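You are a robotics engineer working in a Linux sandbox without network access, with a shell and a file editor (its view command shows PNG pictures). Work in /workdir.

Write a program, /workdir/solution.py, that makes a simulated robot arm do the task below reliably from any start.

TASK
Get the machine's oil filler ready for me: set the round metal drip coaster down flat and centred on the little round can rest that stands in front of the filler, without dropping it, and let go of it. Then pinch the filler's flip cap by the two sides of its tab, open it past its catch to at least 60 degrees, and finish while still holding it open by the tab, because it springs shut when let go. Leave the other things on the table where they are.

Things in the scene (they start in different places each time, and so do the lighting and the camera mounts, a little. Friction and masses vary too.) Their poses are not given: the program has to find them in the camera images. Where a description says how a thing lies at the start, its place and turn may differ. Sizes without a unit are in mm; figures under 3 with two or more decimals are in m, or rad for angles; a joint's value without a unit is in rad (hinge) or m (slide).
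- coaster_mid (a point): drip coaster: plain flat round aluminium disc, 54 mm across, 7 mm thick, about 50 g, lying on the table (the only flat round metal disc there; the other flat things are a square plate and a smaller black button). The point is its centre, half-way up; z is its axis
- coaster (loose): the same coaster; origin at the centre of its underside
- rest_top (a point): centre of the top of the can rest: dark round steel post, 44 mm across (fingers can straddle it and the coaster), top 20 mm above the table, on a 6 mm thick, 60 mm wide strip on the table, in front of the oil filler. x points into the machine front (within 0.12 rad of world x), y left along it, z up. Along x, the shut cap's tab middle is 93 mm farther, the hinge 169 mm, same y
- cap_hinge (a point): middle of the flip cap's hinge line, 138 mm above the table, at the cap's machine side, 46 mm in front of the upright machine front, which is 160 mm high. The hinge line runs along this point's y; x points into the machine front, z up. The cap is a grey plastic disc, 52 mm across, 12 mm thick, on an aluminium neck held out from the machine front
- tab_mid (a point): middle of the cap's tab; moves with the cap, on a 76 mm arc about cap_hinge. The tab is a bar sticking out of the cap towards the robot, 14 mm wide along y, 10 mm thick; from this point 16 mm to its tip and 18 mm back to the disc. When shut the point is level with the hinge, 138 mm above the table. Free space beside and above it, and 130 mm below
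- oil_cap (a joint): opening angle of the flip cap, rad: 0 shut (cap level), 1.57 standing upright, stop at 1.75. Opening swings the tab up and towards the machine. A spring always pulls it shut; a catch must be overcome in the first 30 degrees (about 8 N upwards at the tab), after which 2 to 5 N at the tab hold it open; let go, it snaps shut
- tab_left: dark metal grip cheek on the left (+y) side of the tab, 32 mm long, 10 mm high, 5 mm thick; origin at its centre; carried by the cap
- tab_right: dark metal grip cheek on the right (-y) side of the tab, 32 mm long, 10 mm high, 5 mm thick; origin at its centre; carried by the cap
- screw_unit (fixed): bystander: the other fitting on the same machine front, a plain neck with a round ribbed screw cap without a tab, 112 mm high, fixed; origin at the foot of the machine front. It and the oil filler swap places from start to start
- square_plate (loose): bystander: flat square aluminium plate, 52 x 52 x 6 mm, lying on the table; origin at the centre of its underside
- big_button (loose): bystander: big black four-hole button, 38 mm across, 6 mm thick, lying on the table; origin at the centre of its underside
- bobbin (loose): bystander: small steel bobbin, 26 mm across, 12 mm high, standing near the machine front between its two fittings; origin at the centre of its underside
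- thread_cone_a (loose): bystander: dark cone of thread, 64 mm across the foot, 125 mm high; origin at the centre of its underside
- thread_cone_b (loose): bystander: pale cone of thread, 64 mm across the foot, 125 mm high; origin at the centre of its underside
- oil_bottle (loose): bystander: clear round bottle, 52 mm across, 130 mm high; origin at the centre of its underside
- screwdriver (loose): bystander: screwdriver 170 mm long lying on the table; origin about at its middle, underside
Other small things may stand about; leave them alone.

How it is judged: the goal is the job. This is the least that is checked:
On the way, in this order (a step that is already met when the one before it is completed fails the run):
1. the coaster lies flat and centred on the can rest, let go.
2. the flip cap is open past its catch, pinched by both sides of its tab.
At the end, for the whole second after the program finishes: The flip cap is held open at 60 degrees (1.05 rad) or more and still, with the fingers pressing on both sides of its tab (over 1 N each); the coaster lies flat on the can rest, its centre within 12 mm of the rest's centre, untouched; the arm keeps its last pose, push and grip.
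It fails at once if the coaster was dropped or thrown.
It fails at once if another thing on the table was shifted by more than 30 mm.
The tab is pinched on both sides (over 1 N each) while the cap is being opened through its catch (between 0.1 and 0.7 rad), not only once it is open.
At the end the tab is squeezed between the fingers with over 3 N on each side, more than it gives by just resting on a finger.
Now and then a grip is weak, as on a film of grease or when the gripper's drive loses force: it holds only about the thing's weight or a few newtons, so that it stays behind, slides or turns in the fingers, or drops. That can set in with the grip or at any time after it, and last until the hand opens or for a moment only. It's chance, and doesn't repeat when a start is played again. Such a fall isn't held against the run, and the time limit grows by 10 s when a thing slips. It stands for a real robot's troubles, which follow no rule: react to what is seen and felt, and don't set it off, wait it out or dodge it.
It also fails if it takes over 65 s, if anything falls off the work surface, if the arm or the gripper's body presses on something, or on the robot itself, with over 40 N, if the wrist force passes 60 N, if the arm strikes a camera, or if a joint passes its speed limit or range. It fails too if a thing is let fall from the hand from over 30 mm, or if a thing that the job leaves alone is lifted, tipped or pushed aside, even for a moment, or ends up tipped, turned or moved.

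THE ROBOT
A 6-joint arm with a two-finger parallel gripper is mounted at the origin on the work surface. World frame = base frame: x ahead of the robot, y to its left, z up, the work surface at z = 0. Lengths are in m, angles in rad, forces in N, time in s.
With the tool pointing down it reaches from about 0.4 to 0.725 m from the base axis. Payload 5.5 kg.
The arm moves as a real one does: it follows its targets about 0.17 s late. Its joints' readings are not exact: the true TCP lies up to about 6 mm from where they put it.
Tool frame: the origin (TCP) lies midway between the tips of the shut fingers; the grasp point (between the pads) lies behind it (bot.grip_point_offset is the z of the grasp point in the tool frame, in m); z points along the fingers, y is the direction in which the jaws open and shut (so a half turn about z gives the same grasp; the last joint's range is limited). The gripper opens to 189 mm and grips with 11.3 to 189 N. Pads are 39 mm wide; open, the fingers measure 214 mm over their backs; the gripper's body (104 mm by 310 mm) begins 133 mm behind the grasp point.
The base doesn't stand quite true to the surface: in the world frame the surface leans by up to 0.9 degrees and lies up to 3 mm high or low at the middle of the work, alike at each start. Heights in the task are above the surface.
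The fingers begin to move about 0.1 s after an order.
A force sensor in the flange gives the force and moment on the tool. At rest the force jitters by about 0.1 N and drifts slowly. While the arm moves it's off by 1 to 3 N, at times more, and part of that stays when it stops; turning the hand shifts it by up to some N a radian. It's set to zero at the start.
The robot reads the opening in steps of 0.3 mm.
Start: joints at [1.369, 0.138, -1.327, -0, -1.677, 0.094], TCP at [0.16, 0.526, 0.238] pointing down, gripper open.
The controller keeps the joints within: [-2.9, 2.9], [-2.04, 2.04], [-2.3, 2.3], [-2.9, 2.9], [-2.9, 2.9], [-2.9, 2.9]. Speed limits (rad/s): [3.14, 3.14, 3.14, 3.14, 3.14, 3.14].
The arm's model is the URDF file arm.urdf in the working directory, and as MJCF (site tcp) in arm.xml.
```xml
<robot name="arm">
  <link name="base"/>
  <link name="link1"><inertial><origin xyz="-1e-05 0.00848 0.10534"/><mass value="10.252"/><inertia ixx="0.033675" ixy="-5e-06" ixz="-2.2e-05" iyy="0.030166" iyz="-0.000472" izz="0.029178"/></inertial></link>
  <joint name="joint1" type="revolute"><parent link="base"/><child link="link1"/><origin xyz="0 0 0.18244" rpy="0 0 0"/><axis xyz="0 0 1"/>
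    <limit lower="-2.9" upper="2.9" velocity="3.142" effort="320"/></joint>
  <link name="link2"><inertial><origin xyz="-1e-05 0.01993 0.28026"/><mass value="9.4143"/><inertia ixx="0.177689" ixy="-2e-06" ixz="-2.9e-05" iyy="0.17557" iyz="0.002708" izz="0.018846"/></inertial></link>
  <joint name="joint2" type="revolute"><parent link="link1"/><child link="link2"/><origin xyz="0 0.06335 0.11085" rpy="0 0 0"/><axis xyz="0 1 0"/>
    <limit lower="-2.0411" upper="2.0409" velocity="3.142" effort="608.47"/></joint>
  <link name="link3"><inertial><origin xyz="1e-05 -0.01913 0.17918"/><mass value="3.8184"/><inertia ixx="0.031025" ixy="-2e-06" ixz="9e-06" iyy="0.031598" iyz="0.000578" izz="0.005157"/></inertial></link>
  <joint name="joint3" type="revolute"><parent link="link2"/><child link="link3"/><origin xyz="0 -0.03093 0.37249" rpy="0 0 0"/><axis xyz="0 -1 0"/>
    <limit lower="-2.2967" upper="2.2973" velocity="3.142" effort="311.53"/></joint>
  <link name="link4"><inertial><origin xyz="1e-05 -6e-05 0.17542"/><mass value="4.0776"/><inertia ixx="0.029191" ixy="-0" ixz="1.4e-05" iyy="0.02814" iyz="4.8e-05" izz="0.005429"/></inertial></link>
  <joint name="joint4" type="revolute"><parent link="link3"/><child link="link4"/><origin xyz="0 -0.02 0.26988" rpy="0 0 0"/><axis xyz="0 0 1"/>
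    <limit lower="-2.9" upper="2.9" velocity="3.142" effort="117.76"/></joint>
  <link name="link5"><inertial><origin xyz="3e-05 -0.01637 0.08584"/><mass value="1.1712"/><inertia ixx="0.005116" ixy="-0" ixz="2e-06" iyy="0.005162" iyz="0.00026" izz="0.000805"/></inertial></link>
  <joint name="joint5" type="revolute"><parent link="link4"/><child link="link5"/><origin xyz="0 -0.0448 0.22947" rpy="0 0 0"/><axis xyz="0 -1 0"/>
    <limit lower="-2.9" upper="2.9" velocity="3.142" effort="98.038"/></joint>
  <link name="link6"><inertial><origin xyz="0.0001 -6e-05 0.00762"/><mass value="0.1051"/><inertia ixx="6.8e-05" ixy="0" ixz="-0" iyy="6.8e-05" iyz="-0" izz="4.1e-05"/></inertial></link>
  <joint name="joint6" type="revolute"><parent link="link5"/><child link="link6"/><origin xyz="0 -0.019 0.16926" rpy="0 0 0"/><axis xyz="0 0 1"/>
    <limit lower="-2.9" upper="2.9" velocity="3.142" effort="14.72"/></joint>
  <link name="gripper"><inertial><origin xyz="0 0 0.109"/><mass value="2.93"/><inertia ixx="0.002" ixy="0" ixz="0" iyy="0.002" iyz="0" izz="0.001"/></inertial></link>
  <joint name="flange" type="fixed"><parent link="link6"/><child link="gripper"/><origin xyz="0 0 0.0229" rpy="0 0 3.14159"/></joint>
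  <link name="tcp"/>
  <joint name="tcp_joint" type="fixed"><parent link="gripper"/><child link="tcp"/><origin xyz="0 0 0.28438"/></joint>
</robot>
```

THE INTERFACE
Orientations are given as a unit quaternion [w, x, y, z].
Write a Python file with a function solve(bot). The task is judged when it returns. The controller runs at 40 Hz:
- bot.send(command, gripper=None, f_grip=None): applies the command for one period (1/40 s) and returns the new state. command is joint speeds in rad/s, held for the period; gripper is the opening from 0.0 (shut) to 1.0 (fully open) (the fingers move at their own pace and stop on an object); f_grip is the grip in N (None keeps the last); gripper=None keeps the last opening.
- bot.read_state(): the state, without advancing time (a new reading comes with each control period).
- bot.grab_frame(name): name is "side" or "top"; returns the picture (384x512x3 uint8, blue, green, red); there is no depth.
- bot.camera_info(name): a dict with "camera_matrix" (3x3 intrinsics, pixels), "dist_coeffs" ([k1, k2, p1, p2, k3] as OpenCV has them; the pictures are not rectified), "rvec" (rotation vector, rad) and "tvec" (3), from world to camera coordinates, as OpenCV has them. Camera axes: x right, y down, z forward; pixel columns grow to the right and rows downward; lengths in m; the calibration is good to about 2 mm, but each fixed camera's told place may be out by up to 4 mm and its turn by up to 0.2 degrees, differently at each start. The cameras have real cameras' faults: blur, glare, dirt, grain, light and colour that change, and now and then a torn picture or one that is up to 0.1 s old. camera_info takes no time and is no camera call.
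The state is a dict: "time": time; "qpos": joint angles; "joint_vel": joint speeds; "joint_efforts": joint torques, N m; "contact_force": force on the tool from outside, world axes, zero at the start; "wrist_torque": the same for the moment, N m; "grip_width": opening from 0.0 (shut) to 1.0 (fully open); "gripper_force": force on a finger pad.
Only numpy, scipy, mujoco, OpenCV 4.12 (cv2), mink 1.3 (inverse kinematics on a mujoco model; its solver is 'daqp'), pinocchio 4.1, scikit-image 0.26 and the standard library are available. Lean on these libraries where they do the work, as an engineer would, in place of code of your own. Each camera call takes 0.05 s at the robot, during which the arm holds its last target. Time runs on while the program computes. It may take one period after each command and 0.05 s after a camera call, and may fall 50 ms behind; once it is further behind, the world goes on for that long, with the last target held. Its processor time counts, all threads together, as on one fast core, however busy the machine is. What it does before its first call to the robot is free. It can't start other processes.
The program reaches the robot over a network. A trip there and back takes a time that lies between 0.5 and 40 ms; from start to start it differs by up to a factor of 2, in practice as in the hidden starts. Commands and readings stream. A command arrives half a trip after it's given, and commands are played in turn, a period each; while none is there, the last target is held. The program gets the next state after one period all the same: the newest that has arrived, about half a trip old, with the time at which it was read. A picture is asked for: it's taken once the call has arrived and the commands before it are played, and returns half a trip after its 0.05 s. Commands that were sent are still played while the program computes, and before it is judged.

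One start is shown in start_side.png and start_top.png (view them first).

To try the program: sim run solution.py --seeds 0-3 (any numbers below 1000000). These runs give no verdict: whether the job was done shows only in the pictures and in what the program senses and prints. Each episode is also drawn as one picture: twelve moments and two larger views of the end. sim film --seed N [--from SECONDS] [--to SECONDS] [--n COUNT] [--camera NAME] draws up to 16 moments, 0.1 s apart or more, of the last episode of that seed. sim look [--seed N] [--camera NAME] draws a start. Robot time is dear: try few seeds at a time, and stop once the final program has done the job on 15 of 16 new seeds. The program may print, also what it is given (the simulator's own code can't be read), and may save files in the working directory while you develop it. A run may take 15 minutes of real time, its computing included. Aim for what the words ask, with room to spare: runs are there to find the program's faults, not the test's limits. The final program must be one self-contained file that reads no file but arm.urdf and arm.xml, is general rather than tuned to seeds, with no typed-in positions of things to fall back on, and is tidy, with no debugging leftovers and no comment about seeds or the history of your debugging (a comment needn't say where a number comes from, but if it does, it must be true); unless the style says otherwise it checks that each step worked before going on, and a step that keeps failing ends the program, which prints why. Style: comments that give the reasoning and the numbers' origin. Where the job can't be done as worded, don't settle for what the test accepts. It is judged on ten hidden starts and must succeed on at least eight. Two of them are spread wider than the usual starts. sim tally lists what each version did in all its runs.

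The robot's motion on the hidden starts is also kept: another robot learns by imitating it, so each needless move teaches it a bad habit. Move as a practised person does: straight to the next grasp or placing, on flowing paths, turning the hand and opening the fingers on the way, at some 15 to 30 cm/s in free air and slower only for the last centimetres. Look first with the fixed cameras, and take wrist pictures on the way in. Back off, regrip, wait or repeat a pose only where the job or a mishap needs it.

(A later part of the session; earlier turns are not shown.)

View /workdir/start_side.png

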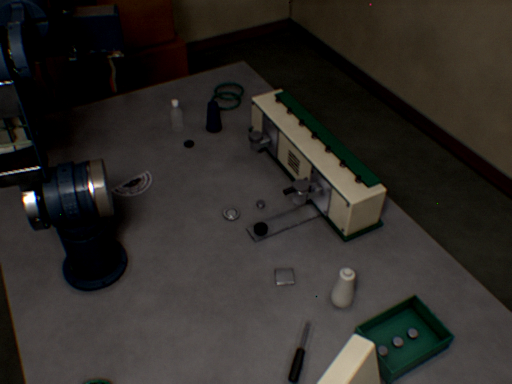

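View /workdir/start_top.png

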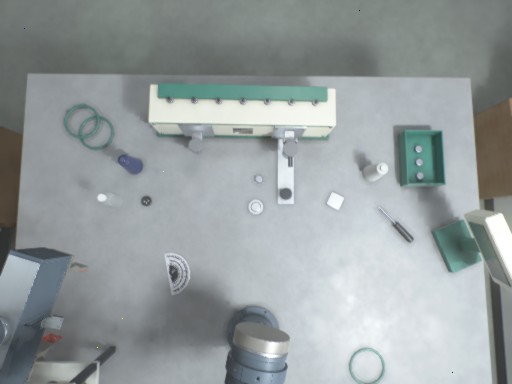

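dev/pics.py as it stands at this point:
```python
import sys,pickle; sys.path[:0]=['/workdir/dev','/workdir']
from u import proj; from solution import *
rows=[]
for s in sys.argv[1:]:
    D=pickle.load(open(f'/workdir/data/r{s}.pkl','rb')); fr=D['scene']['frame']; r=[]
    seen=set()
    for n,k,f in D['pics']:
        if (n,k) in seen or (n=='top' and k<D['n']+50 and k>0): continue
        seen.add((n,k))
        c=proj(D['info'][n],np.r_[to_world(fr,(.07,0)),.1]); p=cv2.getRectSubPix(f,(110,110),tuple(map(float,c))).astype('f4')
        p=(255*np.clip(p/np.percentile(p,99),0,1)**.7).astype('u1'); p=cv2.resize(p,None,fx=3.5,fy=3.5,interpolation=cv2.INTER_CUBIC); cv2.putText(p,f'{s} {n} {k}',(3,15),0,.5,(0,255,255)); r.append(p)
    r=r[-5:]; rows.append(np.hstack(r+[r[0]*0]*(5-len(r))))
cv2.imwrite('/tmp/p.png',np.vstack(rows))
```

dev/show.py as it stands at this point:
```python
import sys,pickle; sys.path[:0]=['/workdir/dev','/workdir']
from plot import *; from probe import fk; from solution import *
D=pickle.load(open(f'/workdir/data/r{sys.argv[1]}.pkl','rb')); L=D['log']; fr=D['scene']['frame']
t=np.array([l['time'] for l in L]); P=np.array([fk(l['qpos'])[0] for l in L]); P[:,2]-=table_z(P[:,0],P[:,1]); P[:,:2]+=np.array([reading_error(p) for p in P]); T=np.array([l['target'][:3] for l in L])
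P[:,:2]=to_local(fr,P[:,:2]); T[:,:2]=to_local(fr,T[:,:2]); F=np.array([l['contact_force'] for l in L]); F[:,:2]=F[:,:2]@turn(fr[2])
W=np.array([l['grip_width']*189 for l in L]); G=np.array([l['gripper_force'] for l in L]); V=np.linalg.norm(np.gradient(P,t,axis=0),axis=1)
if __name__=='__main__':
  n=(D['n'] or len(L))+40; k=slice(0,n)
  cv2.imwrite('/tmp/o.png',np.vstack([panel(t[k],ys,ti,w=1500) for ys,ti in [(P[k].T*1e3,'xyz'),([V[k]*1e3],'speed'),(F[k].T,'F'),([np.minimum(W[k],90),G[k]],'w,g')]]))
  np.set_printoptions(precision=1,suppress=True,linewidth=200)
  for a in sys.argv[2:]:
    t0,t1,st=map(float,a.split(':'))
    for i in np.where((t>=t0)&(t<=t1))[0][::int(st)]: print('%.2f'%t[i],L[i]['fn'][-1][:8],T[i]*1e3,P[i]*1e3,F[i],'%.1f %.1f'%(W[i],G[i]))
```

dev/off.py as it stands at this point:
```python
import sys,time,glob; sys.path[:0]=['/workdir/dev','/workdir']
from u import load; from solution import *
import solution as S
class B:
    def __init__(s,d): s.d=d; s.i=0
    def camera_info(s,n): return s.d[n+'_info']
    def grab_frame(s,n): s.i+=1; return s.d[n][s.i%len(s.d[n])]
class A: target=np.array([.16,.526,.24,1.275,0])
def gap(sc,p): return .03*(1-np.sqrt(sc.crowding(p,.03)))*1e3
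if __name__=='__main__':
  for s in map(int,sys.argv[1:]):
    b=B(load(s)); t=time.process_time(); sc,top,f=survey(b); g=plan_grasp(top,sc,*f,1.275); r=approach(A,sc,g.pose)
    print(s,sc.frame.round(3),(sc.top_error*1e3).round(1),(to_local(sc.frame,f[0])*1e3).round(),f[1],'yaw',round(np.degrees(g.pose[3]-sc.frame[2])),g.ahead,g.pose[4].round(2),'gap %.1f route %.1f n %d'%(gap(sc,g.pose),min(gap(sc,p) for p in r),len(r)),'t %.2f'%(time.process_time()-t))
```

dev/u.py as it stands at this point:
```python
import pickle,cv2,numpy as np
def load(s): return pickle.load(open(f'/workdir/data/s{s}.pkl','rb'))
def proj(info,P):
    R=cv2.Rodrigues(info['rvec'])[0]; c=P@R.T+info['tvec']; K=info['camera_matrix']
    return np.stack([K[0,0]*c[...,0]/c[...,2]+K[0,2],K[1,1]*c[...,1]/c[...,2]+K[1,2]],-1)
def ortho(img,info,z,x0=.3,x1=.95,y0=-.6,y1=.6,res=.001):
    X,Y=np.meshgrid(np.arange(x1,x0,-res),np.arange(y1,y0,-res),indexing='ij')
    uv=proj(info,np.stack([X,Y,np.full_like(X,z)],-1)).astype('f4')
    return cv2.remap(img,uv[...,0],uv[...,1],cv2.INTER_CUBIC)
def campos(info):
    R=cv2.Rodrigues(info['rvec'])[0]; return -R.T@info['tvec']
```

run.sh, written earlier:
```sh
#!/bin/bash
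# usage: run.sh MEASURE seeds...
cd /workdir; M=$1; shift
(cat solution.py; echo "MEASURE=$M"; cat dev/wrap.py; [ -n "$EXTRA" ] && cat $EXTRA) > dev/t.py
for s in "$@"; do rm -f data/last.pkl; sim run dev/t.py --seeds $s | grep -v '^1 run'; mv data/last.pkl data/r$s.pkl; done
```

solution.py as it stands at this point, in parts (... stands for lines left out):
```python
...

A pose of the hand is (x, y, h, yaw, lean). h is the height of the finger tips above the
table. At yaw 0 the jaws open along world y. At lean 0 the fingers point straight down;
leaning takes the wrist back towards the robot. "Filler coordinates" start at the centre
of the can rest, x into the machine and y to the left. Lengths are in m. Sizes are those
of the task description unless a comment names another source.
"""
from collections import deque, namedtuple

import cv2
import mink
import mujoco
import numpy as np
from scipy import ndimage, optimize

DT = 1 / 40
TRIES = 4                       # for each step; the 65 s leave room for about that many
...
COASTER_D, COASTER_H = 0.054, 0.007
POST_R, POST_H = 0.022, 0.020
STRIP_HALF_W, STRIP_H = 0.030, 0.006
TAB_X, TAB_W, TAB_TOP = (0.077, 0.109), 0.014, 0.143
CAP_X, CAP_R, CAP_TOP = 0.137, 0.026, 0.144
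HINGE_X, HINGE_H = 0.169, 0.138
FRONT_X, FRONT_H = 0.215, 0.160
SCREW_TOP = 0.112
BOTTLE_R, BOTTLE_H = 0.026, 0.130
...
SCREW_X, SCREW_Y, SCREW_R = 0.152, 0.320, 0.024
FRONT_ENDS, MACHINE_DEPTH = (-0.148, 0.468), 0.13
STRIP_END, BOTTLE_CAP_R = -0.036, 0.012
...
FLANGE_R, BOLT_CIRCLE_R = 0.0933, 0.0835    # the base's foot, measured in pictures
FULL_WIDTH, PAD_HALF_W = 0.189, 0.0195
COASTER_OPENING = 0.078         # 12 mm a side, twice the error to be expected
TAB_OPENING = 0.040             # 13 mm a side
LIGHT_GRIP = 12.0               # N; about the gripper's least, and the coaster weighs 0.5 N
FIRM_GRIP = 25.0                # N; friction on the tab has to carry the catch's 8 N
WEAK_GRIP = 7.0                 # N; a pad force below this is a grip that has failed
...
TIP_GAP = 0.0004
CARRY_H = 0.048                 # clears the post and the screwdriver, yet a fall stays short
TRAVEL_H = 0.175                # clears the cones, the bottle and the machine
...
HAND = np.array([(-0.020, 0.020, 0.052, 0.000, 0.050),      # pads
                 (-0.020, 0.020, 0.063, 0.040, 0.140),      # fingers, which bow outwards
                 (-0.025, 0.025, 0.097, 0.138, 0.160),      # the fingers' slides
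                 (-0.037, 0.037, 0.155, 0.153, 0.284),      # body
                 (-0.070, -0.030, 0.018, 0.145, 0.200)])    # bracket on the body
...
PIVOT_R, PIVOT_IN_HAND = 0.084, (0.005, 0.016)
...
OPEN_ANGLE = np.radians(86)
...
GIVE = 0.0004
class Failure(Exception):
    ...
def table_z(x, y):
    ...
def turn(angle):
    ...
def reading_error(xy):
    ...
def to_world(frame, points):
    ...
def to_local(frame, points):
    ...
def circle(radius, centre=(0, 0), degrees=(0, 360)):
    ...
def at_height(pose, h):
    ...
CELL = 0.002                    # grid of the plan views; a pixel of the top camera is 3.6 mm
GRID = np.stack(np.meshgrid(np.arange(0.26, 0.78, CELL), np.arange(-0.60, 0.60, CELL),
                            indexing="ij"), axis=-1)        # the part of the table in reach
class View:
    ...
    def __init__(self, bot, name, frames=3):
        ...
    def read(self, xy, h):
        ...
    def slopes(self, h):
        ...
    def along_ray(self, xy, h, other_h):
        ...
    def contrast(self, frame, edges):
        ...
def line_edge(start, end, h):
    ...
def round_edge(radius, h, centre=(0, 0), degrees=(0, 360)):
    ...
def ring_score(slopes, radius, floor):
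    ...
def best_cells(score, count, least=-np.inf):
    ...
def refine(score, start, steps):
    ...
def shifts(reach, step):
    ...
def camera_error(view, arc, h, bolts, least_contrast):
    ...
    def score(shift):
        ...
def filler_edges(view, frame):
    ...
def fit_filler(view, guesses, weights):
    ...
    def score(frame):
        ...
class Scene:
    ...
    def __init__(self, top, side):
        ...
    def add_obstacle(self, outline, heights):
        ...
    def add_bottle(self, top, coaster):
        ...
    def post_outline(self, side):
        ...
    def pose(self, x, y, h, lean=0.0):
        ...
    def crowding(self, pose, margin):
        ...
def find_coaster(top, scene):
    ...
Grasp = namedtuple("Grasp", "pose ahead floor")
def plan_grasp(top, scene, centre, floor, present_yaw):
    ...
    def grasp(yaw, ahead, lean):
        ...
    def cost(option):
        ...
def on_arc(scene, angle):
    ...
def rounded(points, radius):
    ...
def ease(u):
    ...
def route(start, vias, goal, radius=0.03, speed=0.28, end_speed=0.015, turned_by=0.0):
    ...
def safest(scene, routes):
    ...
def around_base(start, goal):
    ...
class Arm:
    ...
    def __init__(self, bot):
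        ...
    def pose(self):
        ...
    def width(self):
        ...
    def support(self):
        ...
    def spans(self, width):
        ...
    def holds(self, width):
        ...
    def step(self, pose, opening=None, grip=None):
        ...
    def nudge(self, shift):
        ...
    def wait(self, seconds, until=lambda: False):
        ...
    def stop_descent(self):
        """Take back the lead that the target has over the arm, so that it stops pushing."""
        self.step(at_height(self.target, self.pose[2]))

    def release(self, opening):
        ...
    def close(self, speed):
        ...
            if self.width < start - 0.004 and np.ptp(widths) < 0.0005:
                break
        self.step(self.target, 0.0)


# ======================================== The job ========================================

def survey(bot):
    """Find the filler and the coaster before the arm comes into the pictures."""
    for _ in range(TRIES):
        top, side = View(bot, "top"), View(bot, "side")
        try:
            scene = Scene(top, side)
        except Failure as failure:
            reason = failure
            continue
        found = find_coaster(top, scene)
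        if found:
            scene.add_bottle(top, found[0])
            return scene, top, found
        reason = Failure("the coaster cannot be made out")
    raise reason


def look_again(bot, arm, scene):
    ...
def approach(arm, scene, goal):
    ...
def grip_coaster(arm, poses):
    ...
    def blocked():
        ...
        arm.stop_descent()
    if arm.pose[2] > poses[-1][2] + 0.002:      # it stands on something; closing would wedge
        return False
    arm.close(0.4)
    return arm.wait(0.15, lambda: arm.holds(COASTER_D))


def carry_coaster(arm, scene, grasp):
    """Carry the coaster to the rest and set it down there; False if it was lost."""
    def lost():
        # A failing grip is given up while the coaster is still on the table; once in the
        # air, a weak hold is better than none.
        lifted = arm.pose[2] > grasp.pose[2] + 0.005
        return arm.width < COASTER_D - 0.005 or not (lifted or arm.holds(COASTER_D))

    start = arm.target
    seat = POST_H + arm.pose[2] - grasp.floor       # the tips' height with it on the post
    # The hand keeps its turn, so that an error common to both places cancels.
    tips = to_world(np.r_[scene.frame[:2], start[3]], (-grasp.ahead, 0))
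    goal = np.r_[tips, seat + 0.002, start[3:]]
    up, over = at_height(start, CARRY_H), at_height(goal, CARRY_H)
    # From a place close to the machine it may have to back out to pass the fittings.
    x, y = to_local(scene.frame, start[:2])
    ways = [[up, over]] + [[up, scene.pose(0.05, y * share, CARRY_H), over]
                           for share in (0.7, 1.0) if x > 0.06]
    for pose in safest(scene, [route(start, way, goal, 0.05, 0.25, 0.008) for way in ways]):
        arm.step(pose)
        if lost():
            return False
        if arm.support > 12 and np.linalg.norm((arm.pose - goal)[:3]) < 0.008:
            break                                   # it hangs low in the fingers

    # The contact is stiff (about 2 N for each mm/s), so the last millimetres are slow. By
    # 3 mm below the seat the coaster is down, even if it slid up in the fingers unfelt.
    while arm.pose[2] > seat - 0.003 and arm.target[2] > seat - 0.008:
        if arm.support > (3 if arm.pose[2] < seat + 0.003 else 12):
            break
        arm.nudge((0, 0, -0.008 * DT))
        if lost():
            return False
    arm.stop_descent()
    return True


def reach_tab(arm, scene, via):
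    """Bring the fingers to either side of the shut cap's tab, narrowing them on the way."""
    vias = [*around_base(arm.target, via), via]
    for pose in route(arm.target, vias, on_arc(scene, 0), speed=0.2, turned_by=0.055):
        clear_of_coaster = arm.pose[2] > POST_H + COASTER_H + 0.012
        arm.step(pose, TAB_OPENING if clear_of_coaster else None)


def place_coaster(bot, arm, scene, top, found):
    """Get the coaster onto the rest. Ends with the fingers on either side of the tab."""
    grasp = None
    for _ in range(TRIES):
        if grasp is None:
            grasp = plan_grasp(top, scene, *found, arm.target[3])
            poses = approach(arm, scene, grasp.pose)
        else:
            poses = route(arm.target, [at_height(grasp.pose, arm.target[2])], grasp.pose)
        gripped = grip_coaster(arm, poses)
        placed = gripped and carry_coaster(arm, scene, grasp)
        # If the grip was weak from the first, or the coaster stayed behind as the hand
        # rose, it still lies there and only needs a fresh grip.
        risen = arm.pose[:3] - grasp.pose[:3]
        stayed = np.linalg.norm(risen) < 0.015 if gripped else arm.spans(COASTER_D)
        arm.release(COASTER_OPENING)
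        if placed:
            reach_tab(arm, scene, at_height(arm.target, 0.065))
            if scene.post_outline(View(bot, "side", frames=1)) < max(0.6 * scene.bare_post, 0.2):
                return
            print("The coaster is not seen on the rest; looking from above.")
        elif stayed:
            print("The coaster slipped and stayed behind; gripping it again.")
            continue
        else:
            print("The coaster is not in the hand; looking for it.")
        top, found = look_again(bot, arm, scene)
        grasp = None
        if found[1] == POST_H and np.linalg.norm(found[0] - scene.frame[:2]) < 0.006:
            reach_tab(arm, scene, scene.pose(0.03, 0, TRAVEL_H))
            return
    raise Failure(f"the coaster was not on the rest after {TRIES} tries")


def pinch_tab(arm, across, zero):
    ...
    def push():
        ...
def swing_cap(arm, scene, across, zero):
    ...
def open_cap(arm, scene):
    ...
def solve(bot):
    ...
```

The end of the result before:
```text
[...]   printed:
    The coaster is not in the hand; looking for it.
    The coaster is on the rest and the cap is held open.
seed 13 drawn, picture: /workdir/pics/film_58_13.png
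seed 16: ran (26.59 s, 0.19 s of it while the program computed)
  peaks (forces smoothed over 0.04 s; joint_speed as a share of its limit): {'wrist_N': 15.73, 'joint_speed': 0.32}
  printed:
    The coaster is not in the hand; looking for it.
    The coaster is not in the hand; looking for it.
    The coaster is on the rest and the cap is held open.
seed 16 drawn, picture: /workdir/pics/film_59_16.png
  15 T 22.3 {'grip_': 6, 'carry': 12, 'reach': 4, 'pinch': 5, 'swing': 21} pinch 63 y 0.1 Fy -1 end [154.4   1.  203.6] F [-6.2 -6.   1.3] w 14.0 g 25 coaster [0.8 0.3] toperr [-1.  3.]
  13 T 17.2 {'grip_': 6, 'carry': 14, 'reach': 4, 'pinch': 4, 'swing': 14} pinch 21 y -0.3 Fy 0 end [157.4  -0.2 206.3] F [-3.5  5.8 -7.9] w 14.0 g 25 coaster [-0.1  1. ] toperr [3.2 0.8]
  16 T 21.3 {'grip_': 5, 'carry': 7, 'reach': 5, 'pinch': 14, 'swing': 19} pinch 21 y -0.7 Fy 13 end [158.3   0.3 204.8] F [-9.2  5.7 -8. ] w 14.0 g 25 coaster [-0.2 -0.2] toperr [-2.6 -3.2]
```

```bash
cd /workdir; python dev/pics.py 15 13 16; python dev/show.py 16 4.6:5.9:2 ; python dev/show.py 15
```

View /tmp/p.png

View /tmp/o.png

```text
4.62 place_co [ 21.3 120.6  21.9] [ 19.  121.7   1.9] [-2.5  0.6 -2. ] 53.5 12.0
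4.67 place_co [ 20.7 117.2  30. ] [ 16.7 121.1   4.8] [-4.9  1.2 -4.4] 53.5 12.0
4.72 place_co [ 19.5 110.7  37.7] [ 16.4 120.3  10.5] [-2.6  2.8 -2.7] 53.5 12.0
4.77 place_co [ 17.8 100.9  43.5] [ 17.1 118.4  18. ] [-2.3  3.9 -1.7] 53.5 12.0
4.82 place_co [15.7 89.2 46.7] [ 17.6 114.5  26. ] [-1.5  4.8  0.6] 53.5 12.0
4.87 place_co [13.6 77.  47.9] [ 17.6 108.1  33.4] [-1.1  3.6  0.7] 53.5 12.0
4.92 place_co [11.4 64.7 48. ] [16.9 99.5 39.2] [-2.   3.7  1.3] 53.5 12.0
4.97 place_co [ 9.2 52.4 48. ] [15.5 89.3 42.9] [-3.1  1.4  0.8] 53.5 12.0
5.02 place_co [ 7.1 40.2 47.8] [14.6 78.2 45.8] [-2.4  2.1 -0.4] 53.5 12.0
5.07 place_co [ 5.1 28.9 46.9] [14.  66.5 48. ] [-2.6  1.9 -0.7] 53.5 12.0
5.12 place_co [ 3.4 19.4 45.2] [13.5 54.6 49.7] [-3.2  1.8  1.1] 53.5 12.0
5.17 place_co [ 2.1 12.1 42.9] [12.7 43.  50.7] [0.5 0.2 3.3] 53.5 12.0
5.22 place_co [ 1.2  6.9 40.1] [10.6 32.3 50.3] [-3. -1.  1.] 53.5 12.0
5.27 place_co [ 0.6  3.4 37. ] [ 7.8 23.2 49. ] [-3.4 -1.7 -0.5] 53.5 12.0
5.32 place_co [ 0.2  1.3 34. ] [ 6.3 15.7 47.5] [-3.9  0.3 -0.7] 53.5 12.0
5.37 place_co [ 0.1  0.4 31.3] [ 5.7  9.9 45.5] [-2.7 -1.   0.9] 53.5 12.0
5.42 place_co [ 0.   0.1 29.1] [ 4.9  5.9 42.5] [-3.2 -0.6 -0.5] 53.5 12.0
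5.47 place_co [ 0.   0.  27.4] [ 3.9  3.3 39.1] [-3.1 -0.3  0.2] 58.2 0.0
5.52 place_co [ 0.   0.  26.1] [ 2.9  1.7 35.8] [-2.6  0.5 -0.5] 54.4 0.0
5.57 place_co [ 0.  0. 25.] [ 2.2  0.9 32.9] [-2.4  1.  -0.5] 43.3 0.0
5.62 place_co [ 0.  0. 25.] [ 1.7  0.5 30.5] [-3.3  0.5 -0.5] 29.6 0.0
5.67 place_co [ 0.  0. 25.] [ 1.3  0.3 28.7] [-2.3  1.4 -0.1] 14.9 0.0
5.72 place_co [ 0.  0. 25.] [ 1.   0.2 27.4] [-2.4  1.6  0. ] 21.2 0.0
5.77 place_co [ 0.  0. 25.] [ 0.8  0.2 26.7] [-4.5  4.7 12.1] 33.5 7.3
5.82 place_co [ 0.  0. 25.] [ 1.   0.2 26.6] [-4.1  0.8  1.1] 47.5 0.8
5.87 place_co [ 0.  0. 25.] [ 0.9  0.2 26.3] [-2.4  1.4 -0.1] 62.4 0.2
```

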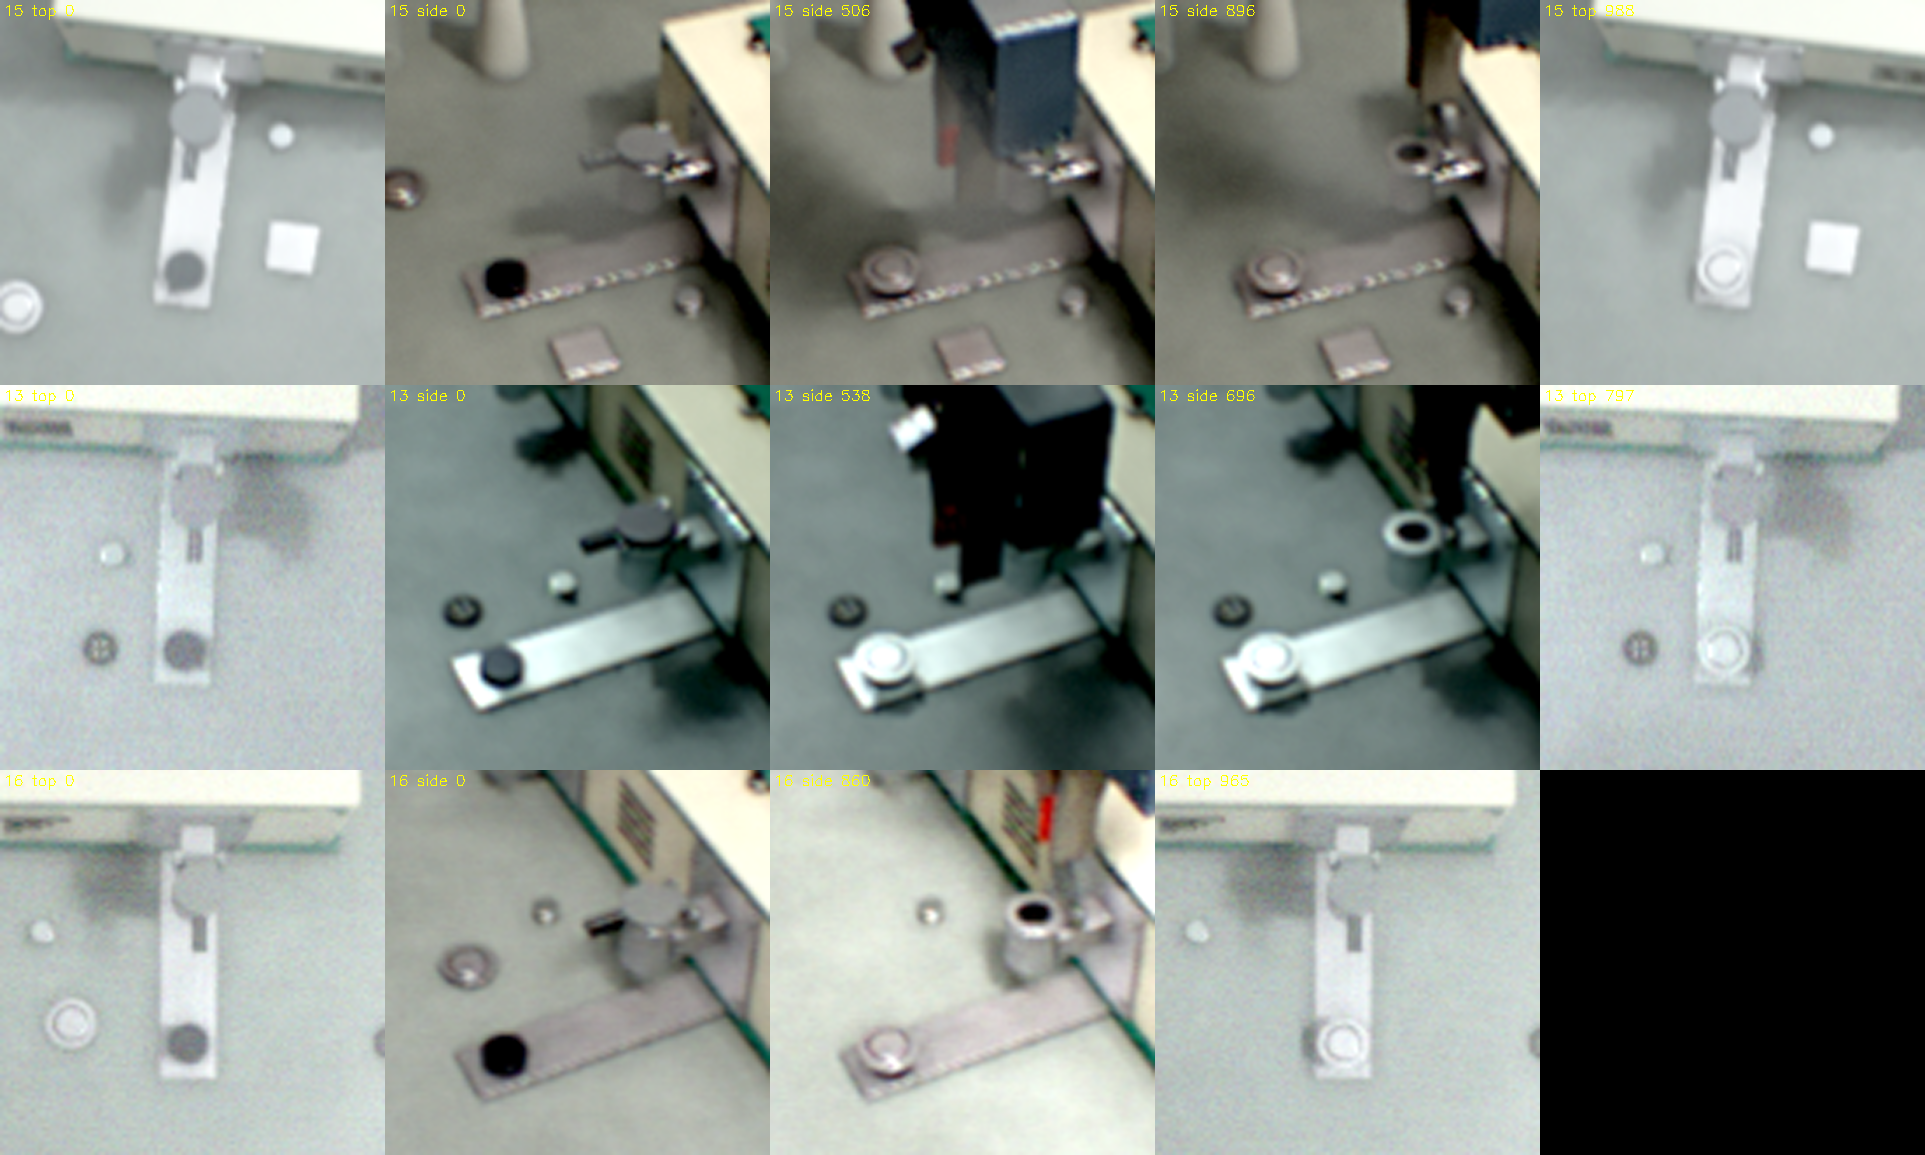

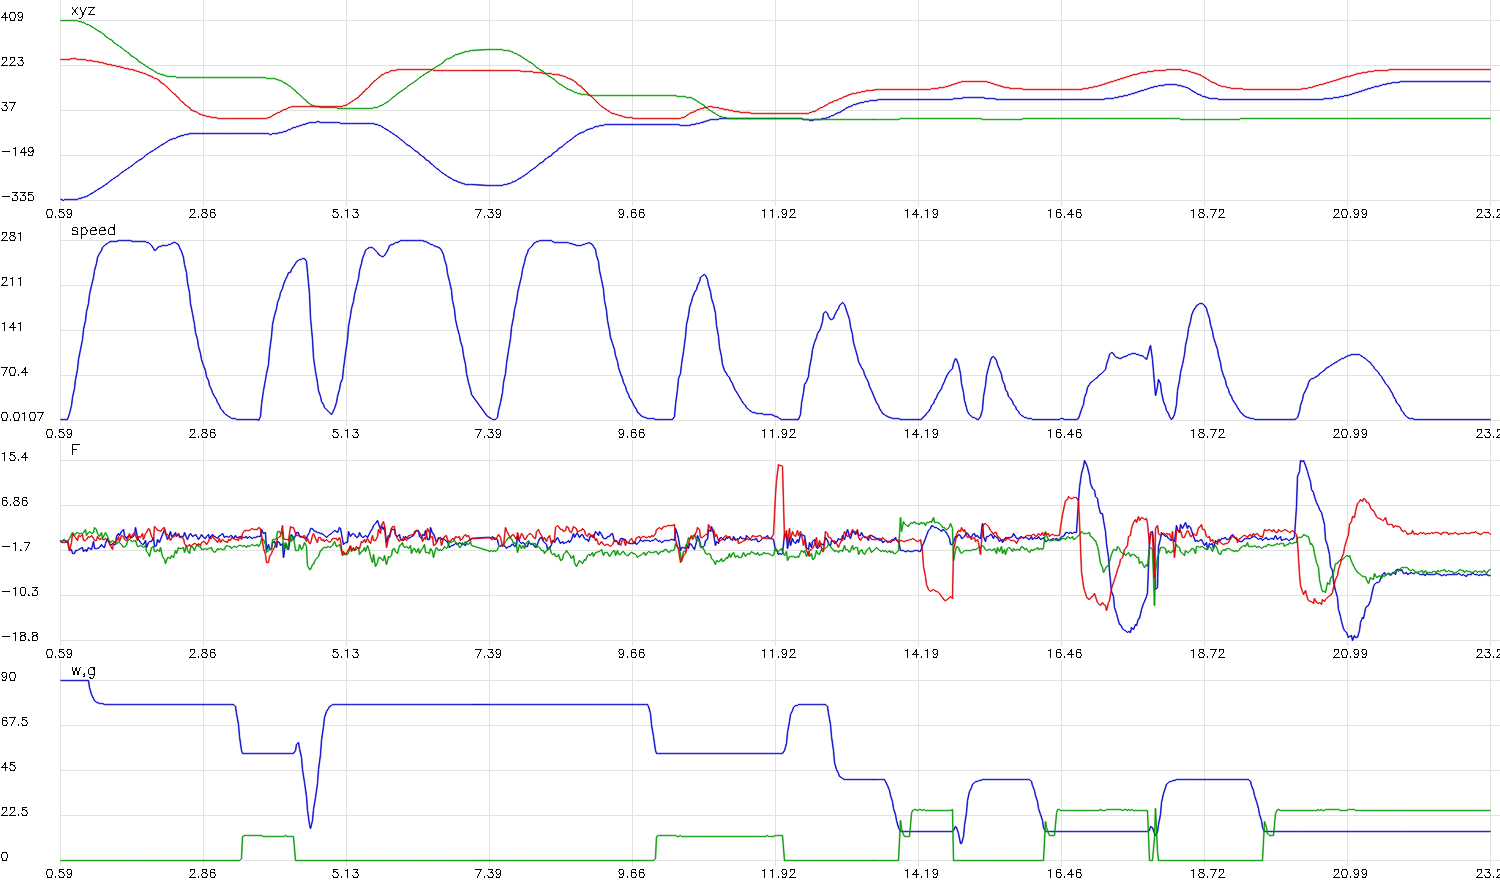

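```bash
cd /workdir; python dev/show.py 16 10.2:13:3; python - <<'E'
import sys,pickle; sys.path[:0]=['/workdir/dev','/workdir']
from off import *
from u import proj
r=[]
for s in (16,13,15):
    D=pickle.load(open(f'data/r{s}.pkl','rb')); sc=Scene.__new__(Scene); sc.__dict__.update(D['scene'])
    for k in sorted({k for c,k,f in D['pics'] if c=='top' and 0<k<D['n']}):
        fs=[f for c,kk,f in D['pics'] if c=='top' and kk==k]; top=View(B(dict(top_info=D['info']['top'],top=fs)),'top'); f=find_coaster(top,sc); print(s,k,to_local(sc.frame,f[0])*1e3,f[1])
        r.append(cv2.resize(fs[0][100:340,110:350],None,fx=2,fy=2,interpolation=cv2.INTER_CUBIC))
cv2.imwrite('/tmp/p.png',np.hstack(r))
E
```

View /tmp/p.png

```text
10.20 place_co [  1.4  -5.  133. ] [ -8.5  27.2 162.1] [-4.6  0.7 -1.3] 78.0 0.0
10.28 place_co [  3.8 -13.1 113.8] [ -1.4  11.7 152. ] [-0.9 -1.2  3.3] 78.0 0.0
10.35 place_co [  5.1 -17.8  93.4] [  4.5  -0.8 138.1] [-2.  -0.2  1.8] 78.0 0.0
10.43 place_co [  5.6 -19.6  73.6] [  7.5  -9.7 120.2] [-3.4  0.3  0.6] 78.0 0.0
10.50 place_co [  5.7 -19.8  56.8] [  9.2 -15.2 100.8] [-2.3 -0.5  0.4] 78.0 0.0
10.57 place_co [  5.7 -19.8  44.5] [ 10. -18.  82.] [-1.7  0.2  0.4] 78.0 0.0
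10.65 place_co [  5.7 -19.8  36. ] [ 10.2 -19.2  65.7] [-1.1  0.5 -1.9] 78.0 0.0
10.72 place_co [  5.7 -19.8  30.2] [ 10.2 -19.7  53. ] [-2.7  1.3 -1.1] 78.0 0.0
10.80 place_co [  5.7 -19.8  26.2] [  9.8 -19.8  43.3] [-3.   1.5 -0.4] 78.0 0.0
10.88 place_co [  5.7 -19.8  23.5] [  8.9 -19.8  35.7] [-2.8  1.5  0.1] 78.0 0.0
10.95 place_co [  5.7 -19.8  21.6] [  8.  -19.8  30.2] [-3.2  1.9  0.3] 78.0 0.0
11.03 place_co [  5.7 -19.8  20.6] [  7.4 -19.8  26.3] [-3.   1.  -0.9] 78.0 0.0
11.10 place_co [  5.7 -19.8  20.4] [  6.9 -19.8  23.7] [-2.3  0.5 -0.9] 78.0 0.0
11.18 place_co [  5.7 -19.8  20.4] [  6.6 -19.8  22.2] [-2.4  1.6 -0.5] 78.0 0.0
11.25 place_co [  5.7 -19.8  20.4] [  6.4 -19.8  21.5] [-2.3  1.4  0.4] 78.0 0.0
11.32 place_co [  5.7 -19.8  20.4] [  6.3 -19.8  21.2] [-1.8  1.4  0.1] 78.0 0.0
11.40 place_co [  5.7 -19.8  20.4] [  6.2 -19.8  21. ] [-1.9  2.   0.3] 71.4 0.0
11.47 place_co [  5.7 -19.8  20.4] [  6.2 -19.8  20.9] [-2.   1.5  1.6] 53.2 26.9
11.55 place_co [  5.7 -19.8  20.4] [  6.2 -19.8  20.9] [-2.   2.   1.6] 53.5 12.0
11.62 place_co [  5.7 -19.8  22.1] [  6.2 -19.8  20.9] [-2.   2.1  1.8] 53.5 12.0
11.70 place_co [  5.7 -19.8  26.8] [  6.2 -19.8  20.9] [-2.   1.8  1.5] 53.5 12.0
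11.78 place_co [  5.5 -19.3  34.8] [  5.7 -19.7  20.9] [1.1 0.8 0.1] 53.5 12.0
11.85 place_co [  4.5 -15.7  45.2] [  1.7 -19.2  22.8] [-3.9  1.4 -4.7] 53.5 12.0
11.93 place_co [ 1.6 -5.5 47.4] [  0.3 -18.7  30.2] [-3.  -0.7 -1.9] 53.5 12.0
12.00 place_co [ 0.3 -1.2 40.3] [  0.7 -14.6  38.7] [-3.6  0.2  1.8] 53.5 12.0
12.07 place_co [ 0.1 -0.2 34.4] [ 3.2 -8.9 43.5] [-1.6  2.8  3.9] 53.5 12.0
12.15 place_co [ 0.  -0.  30.3] [ 3.1 -4.6 42.5] [-3.2  1.9  0.8] 53.5 12.0
12.22 place_co [ 0.   0.  27.5] [ 2.7 -2.3 38.3] [-3.2  1.7  0.4] 53.5 12.0
12.30 place_co [ 0.   0.  25.6] [ 2.5 -1.1 34.8] [-2.6  1.6 -0.2] 53.5 12.0
12.38 place_co [ 0.   0.  24.3] [ 2.2 -0.6 31.6] [-2.8  1.3 -0. ] 53.5 12.0
12.45 place_co [ 0.   0.  23.4] [ 1.6 -0.3 28.7] [-2.9  1.1 -0.2] 53.5 12.0
12.53 place_co [ 0.   0.  22.9] [ 1.1 -0.2 26.5] [-2.5  1.1 -0.4] 53.5 12.0
12.60 place_co [ 0.   0.  22.3] [ 0.9 -0.1 25.1] [-3.   1.1 -0.7] 53.5 12.0
12.68 place_co [ 0.   0.  21.7] [ 0.7 -0.1 24. ] [-2.5  0.6 -0.6] 53.5 12.0
12.75 place_co [ 0.   0.  21.3] [ 0.6 -0.  23.2] [-2.3  0.7 -0.4] 53.8 4.8
12.82 place_co [ 0.   0.  21.3] [ 0.5 -0.  22.5] [-2.1  0.8  0.8] 53.8 4.6
12.90 place_co [ 0.   0.  21.3] [ 0.5  0.  22.1] [-2.4  1.5  0.2] 65.7 0.0
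12.97 place_co [ 0.   0.  22.2] [ 0.4  0.  21.9] [-2.1  1.6  0.5] 75.6 0.0
16 316 [  5.69221624 -19.80577794] 0.02
16 589 [-0.14055857 -0.1622441 ] 0.02
13 308 [ 5.02797988 11.05519265] 0.02
15 262 [-23.2835288   94.82573775] 0.0
```

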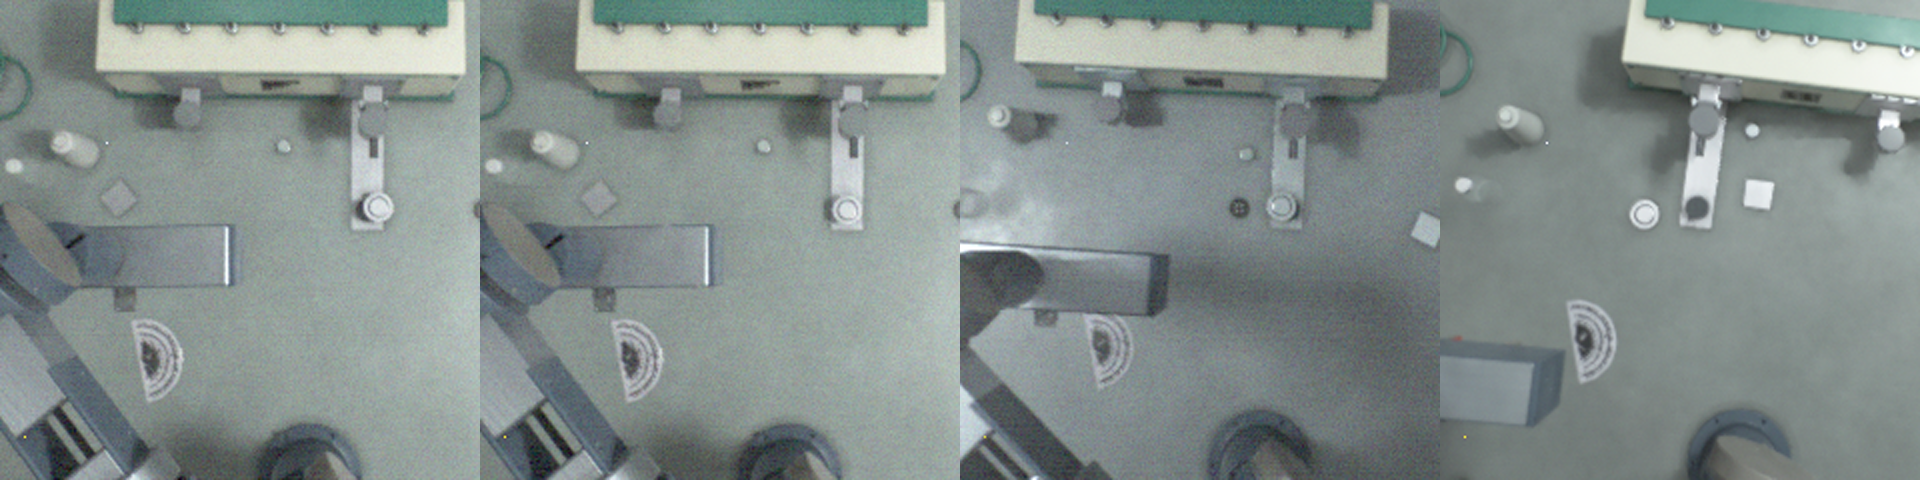

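```bash
cd /workdir; python - <<'E'
s=open('solution.py').read()
def rep(a,b):
    global s
    assert s.count(a)==1,a
    s=s.replace(a,b)
a=s.index("def carry_coaster"); b=s.index("def reach_tab")
s=s[:a]+'''def carry_coaster(arm, scene, grasp):
    """Carry the gripped coaster to the rest and set it down there. Returns its Fate."""
    start = arm.target
    seat = POST_H + arm.pose[2] - grasp.floor       # the tips' height with it on the post
    # The hand keeps its turn, so that an error common to both places cancels.
    tips = to_world(np.r_[scene.frame[:2], start[3]], (-grasp.ahead, 0))
    goal = np.r_[tips, seat + 0.002, start[3:]]
    up, over = at_height(start, CARRY_H), at_height(goal, CARRY_H)
    # From a place close to the machine it may have to back out to pass the fittings.
    x, y = to_local(scene.frame, start[:2])
    ways = [[up, over]] + [[up, scene.pose(0.05, y * share, CARRY_H), over]
                           for share in (0.7, 1.0) if x > 0.06]
    lifted = False
    for pose in safest(scene, [route(start, way, goal, 0.05, 0.25, 0.008) for way in ways]):
        arm.step(pose)
        # A failing grip is given up while the coaster is within its own thickness of the
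        # table. Once it is in the air, a weak hold is better than none.
        lifted = lifted or arm.pose[2] > start[2] + COASTER_H
        if not lifted and not arm.holds(COASTER_D):
            return Fate.STAYED
        if arm.width < COASTER_D - 0.005:
            return Fate.LOST
        if lifted and arm.support > 12 and np.linalg.norm((arm.pose - goal)[:3]) < 0.008:
            break                                   # it hangs low in the fingers

    # The contact is stiff (about 2 N for each mm/s), so the last millimetres are slow. By
    # 3 mm below the seat the coaster is down, even if it slid up in the fingers unfelt.
    while arm.pose[2] > seat - 0.003 and arm.target[2] > seat - 0.008:
        if arm.support > (3 if arm.pose[2] < seat + 0.003 else 12):
            break
        arm.nudge((0, 0, -0.008 * DT))
        if arm.width < COASTER_D - 0.005:
            return Fate.LOST
    return Fate.PLACED


'''+s[b:]
a=s.index("        gripped = grip_coaster"); b=s.index("        top, found = look_again(bot, arm, scene)")
s=s[:a]+'''        if grip_coaster(arm, poses):
            fate = carry_coaster(arm, scene, grasp)
        else:
            fate = Fate.STAYED if arm.spans(COASTER_D) else Fate.LOST
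        arm.stop_descent()
        arm.release(COASTER_OPENING)
        if fate is Fate.STAYED:
            print("The grip on the coaster failed where it lay; gripping it again.")
            continue
        if fate is Fate.PLACED:
            reach_tab(arm, scene, at_height(arm.target, 0.065))
            # In trials a covered post kept at most a sixth of its contrast.
            if scene.post_outline(View(bot, "side", frames=1)) < max(0.6 * scene.bare_post, 0.2):
                return
        print("The coaster is neither in the hand nor seen on the rest; looking for it.")
'''+s[b:]
rep('''        if found[1] == POST_H and np.linalg.norm(found[0] - scene.frame[:2]) < 0.006:
''','''        if np.linalg.norm(found[0] - scene.frame[:2]) < 0.005:      # it fell into place
''')
rep('''        self.step(at_height(self.target, self.pose[2]))
''','''        self.step(at_height(self.target, max(self.target[2], self.pose[2])))
''')
rep('''        """Take back the lead that the target has over the arm, so that it stops pushing."""''','''        """Take back any downward lead that the target has over the arm, so that it stops pushing."""''')
rep("from collections import deque, namedtuple\n","from collections import deque, namedtuple\nfrom enum import Enum\n")
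rep('''def survey(bot):''','''# What became of the coaster: set on the post, left where it lay, or gone from the fingers.
Fate = Enum("Fate", "PLACED STAYED LOST")


def survey(bot):''')
open('solution.py','w').write(s)
E
python - <<'E'
import sys,pickle; sys.path[:0]=['/workdir/dev','/workdir']
from off import *
from u import proj
r=[]
for s in (20,133,16,15):
    D=pickle.load(open(f'data/r{s}.pkl','rb')); fr=D['scene']['from_side']; I=D['info']['side']
    f=np.mean([f for c,k,f in D['pics'] if c=='side'][-2:],0).astype('f4')
    def P(x,y,h): xy=to_world(fr,np.c_[x,y]); return proj(I,np.c_[xy,h+table_z(*xy.T)])
    c=P([.155],[0],.17)[0]; p=cv2.getRectSubPix(f,(48,48),tuple(map(float,c))); p=cv2.resize((255*np.clip(p/np.percentile(p,90),0,1)**.6).astype('u1'),None,fx=10,fy=10,interpolation=cv2.INTER_CUBIC); q=p.copy()
    for th,col in [(60,(0,0,255)),(84,(0,255,0))]:
        for t in (-.006,.006):
            C=circle(.026,(.032,0)); a=np.radians(th); uv=P(.169-C[:,0]*np.cos(a)+t*np.sin(a),C[:,1],.138+C[:,0]*np.sin(a)+t*np.cos(a))
            cv2.polylines(q,[np.round((uv-c)*10+240).astype('i4')],True,col,1,16)
    r.append(np.vstack([p,q]))
cv2.imwrite('/tmp/p.png',np.hstack(r))
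E
dev/run.sh 1 159 119 181; python dev/sum.py 159 119 181
```

View /tmp/p.png

```text
seed 159: ran (16.43 s, 0.12 s of it while the program computed)
  peaks (forces smoothed over 0.04 s; joint_speed as a share of its limit): {'wrist_N': 15.55, 'joint_speed': 0.56}
  printed:
    The coaster is on the rest and the cap is held open.
seed 159 drawn, picture: /workdir/pics/film_60_159.png
seed 119: ran (19.37 s, 0.24 s of it while the program computed)
  peaks (forces smoothed over 0.04 s; joint_speed as a share of its limit): {'wrist_N': 13.25, 'joint_speed': 0.61}
  printed:
    The coaster is on the rest and the cap is held open.
seed 119 drawn, picture: /workdir/pics/film_61_119.png
seed 181: ran (19.23 s, 0.14 s of it while the program computed)
  peaks (forces smoothed over 0.04 s; joint_speed as a share of its limit): {'wrist_N': 13.52, 'joint_speed': 0.32}
  printed:
    The coaster is on the rest and the cap is held open.
seed 181 drawn, picture: /workdir/pics/film_62_181.png
 159 T 11.2 {'grip_': 4, 'carry': 7, 'reach': 4, 'pinch': 7, 'swing': 17} pinch 21 y -0.3 Fy -4 end [157.7  -0.3 205.9] F [-3.8  6.2 -8.6] w 14.0 g 25 coaster [0.7 0.1] toperr [-3.6 -1.2]
 119 T 14.4 {'grip_': 5, 'carry': 6, 'reach': 5, 'pinch': 10, 'swing': 13} pinch 21 y -0.1 Fy -4 end [158.2   0.2 205.9] F [-7.7  2.5 -8.3] w 14.0 g 25 coaster [0.8 2.5] toperr [-0.5  4.6]
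 181 T 14.7 {'grip_': 5, 'carry': 8, 'reach': 6, 'pinch': 4, 'swing': 16} pinch 21 y -0.5 Fy 0 end [158.6  -0.3 206. ] F [-7.4  6.5 -9.4] w 14.0 g 25 coaster [0.4 2.2] toperr [-1.9  1.5]
```

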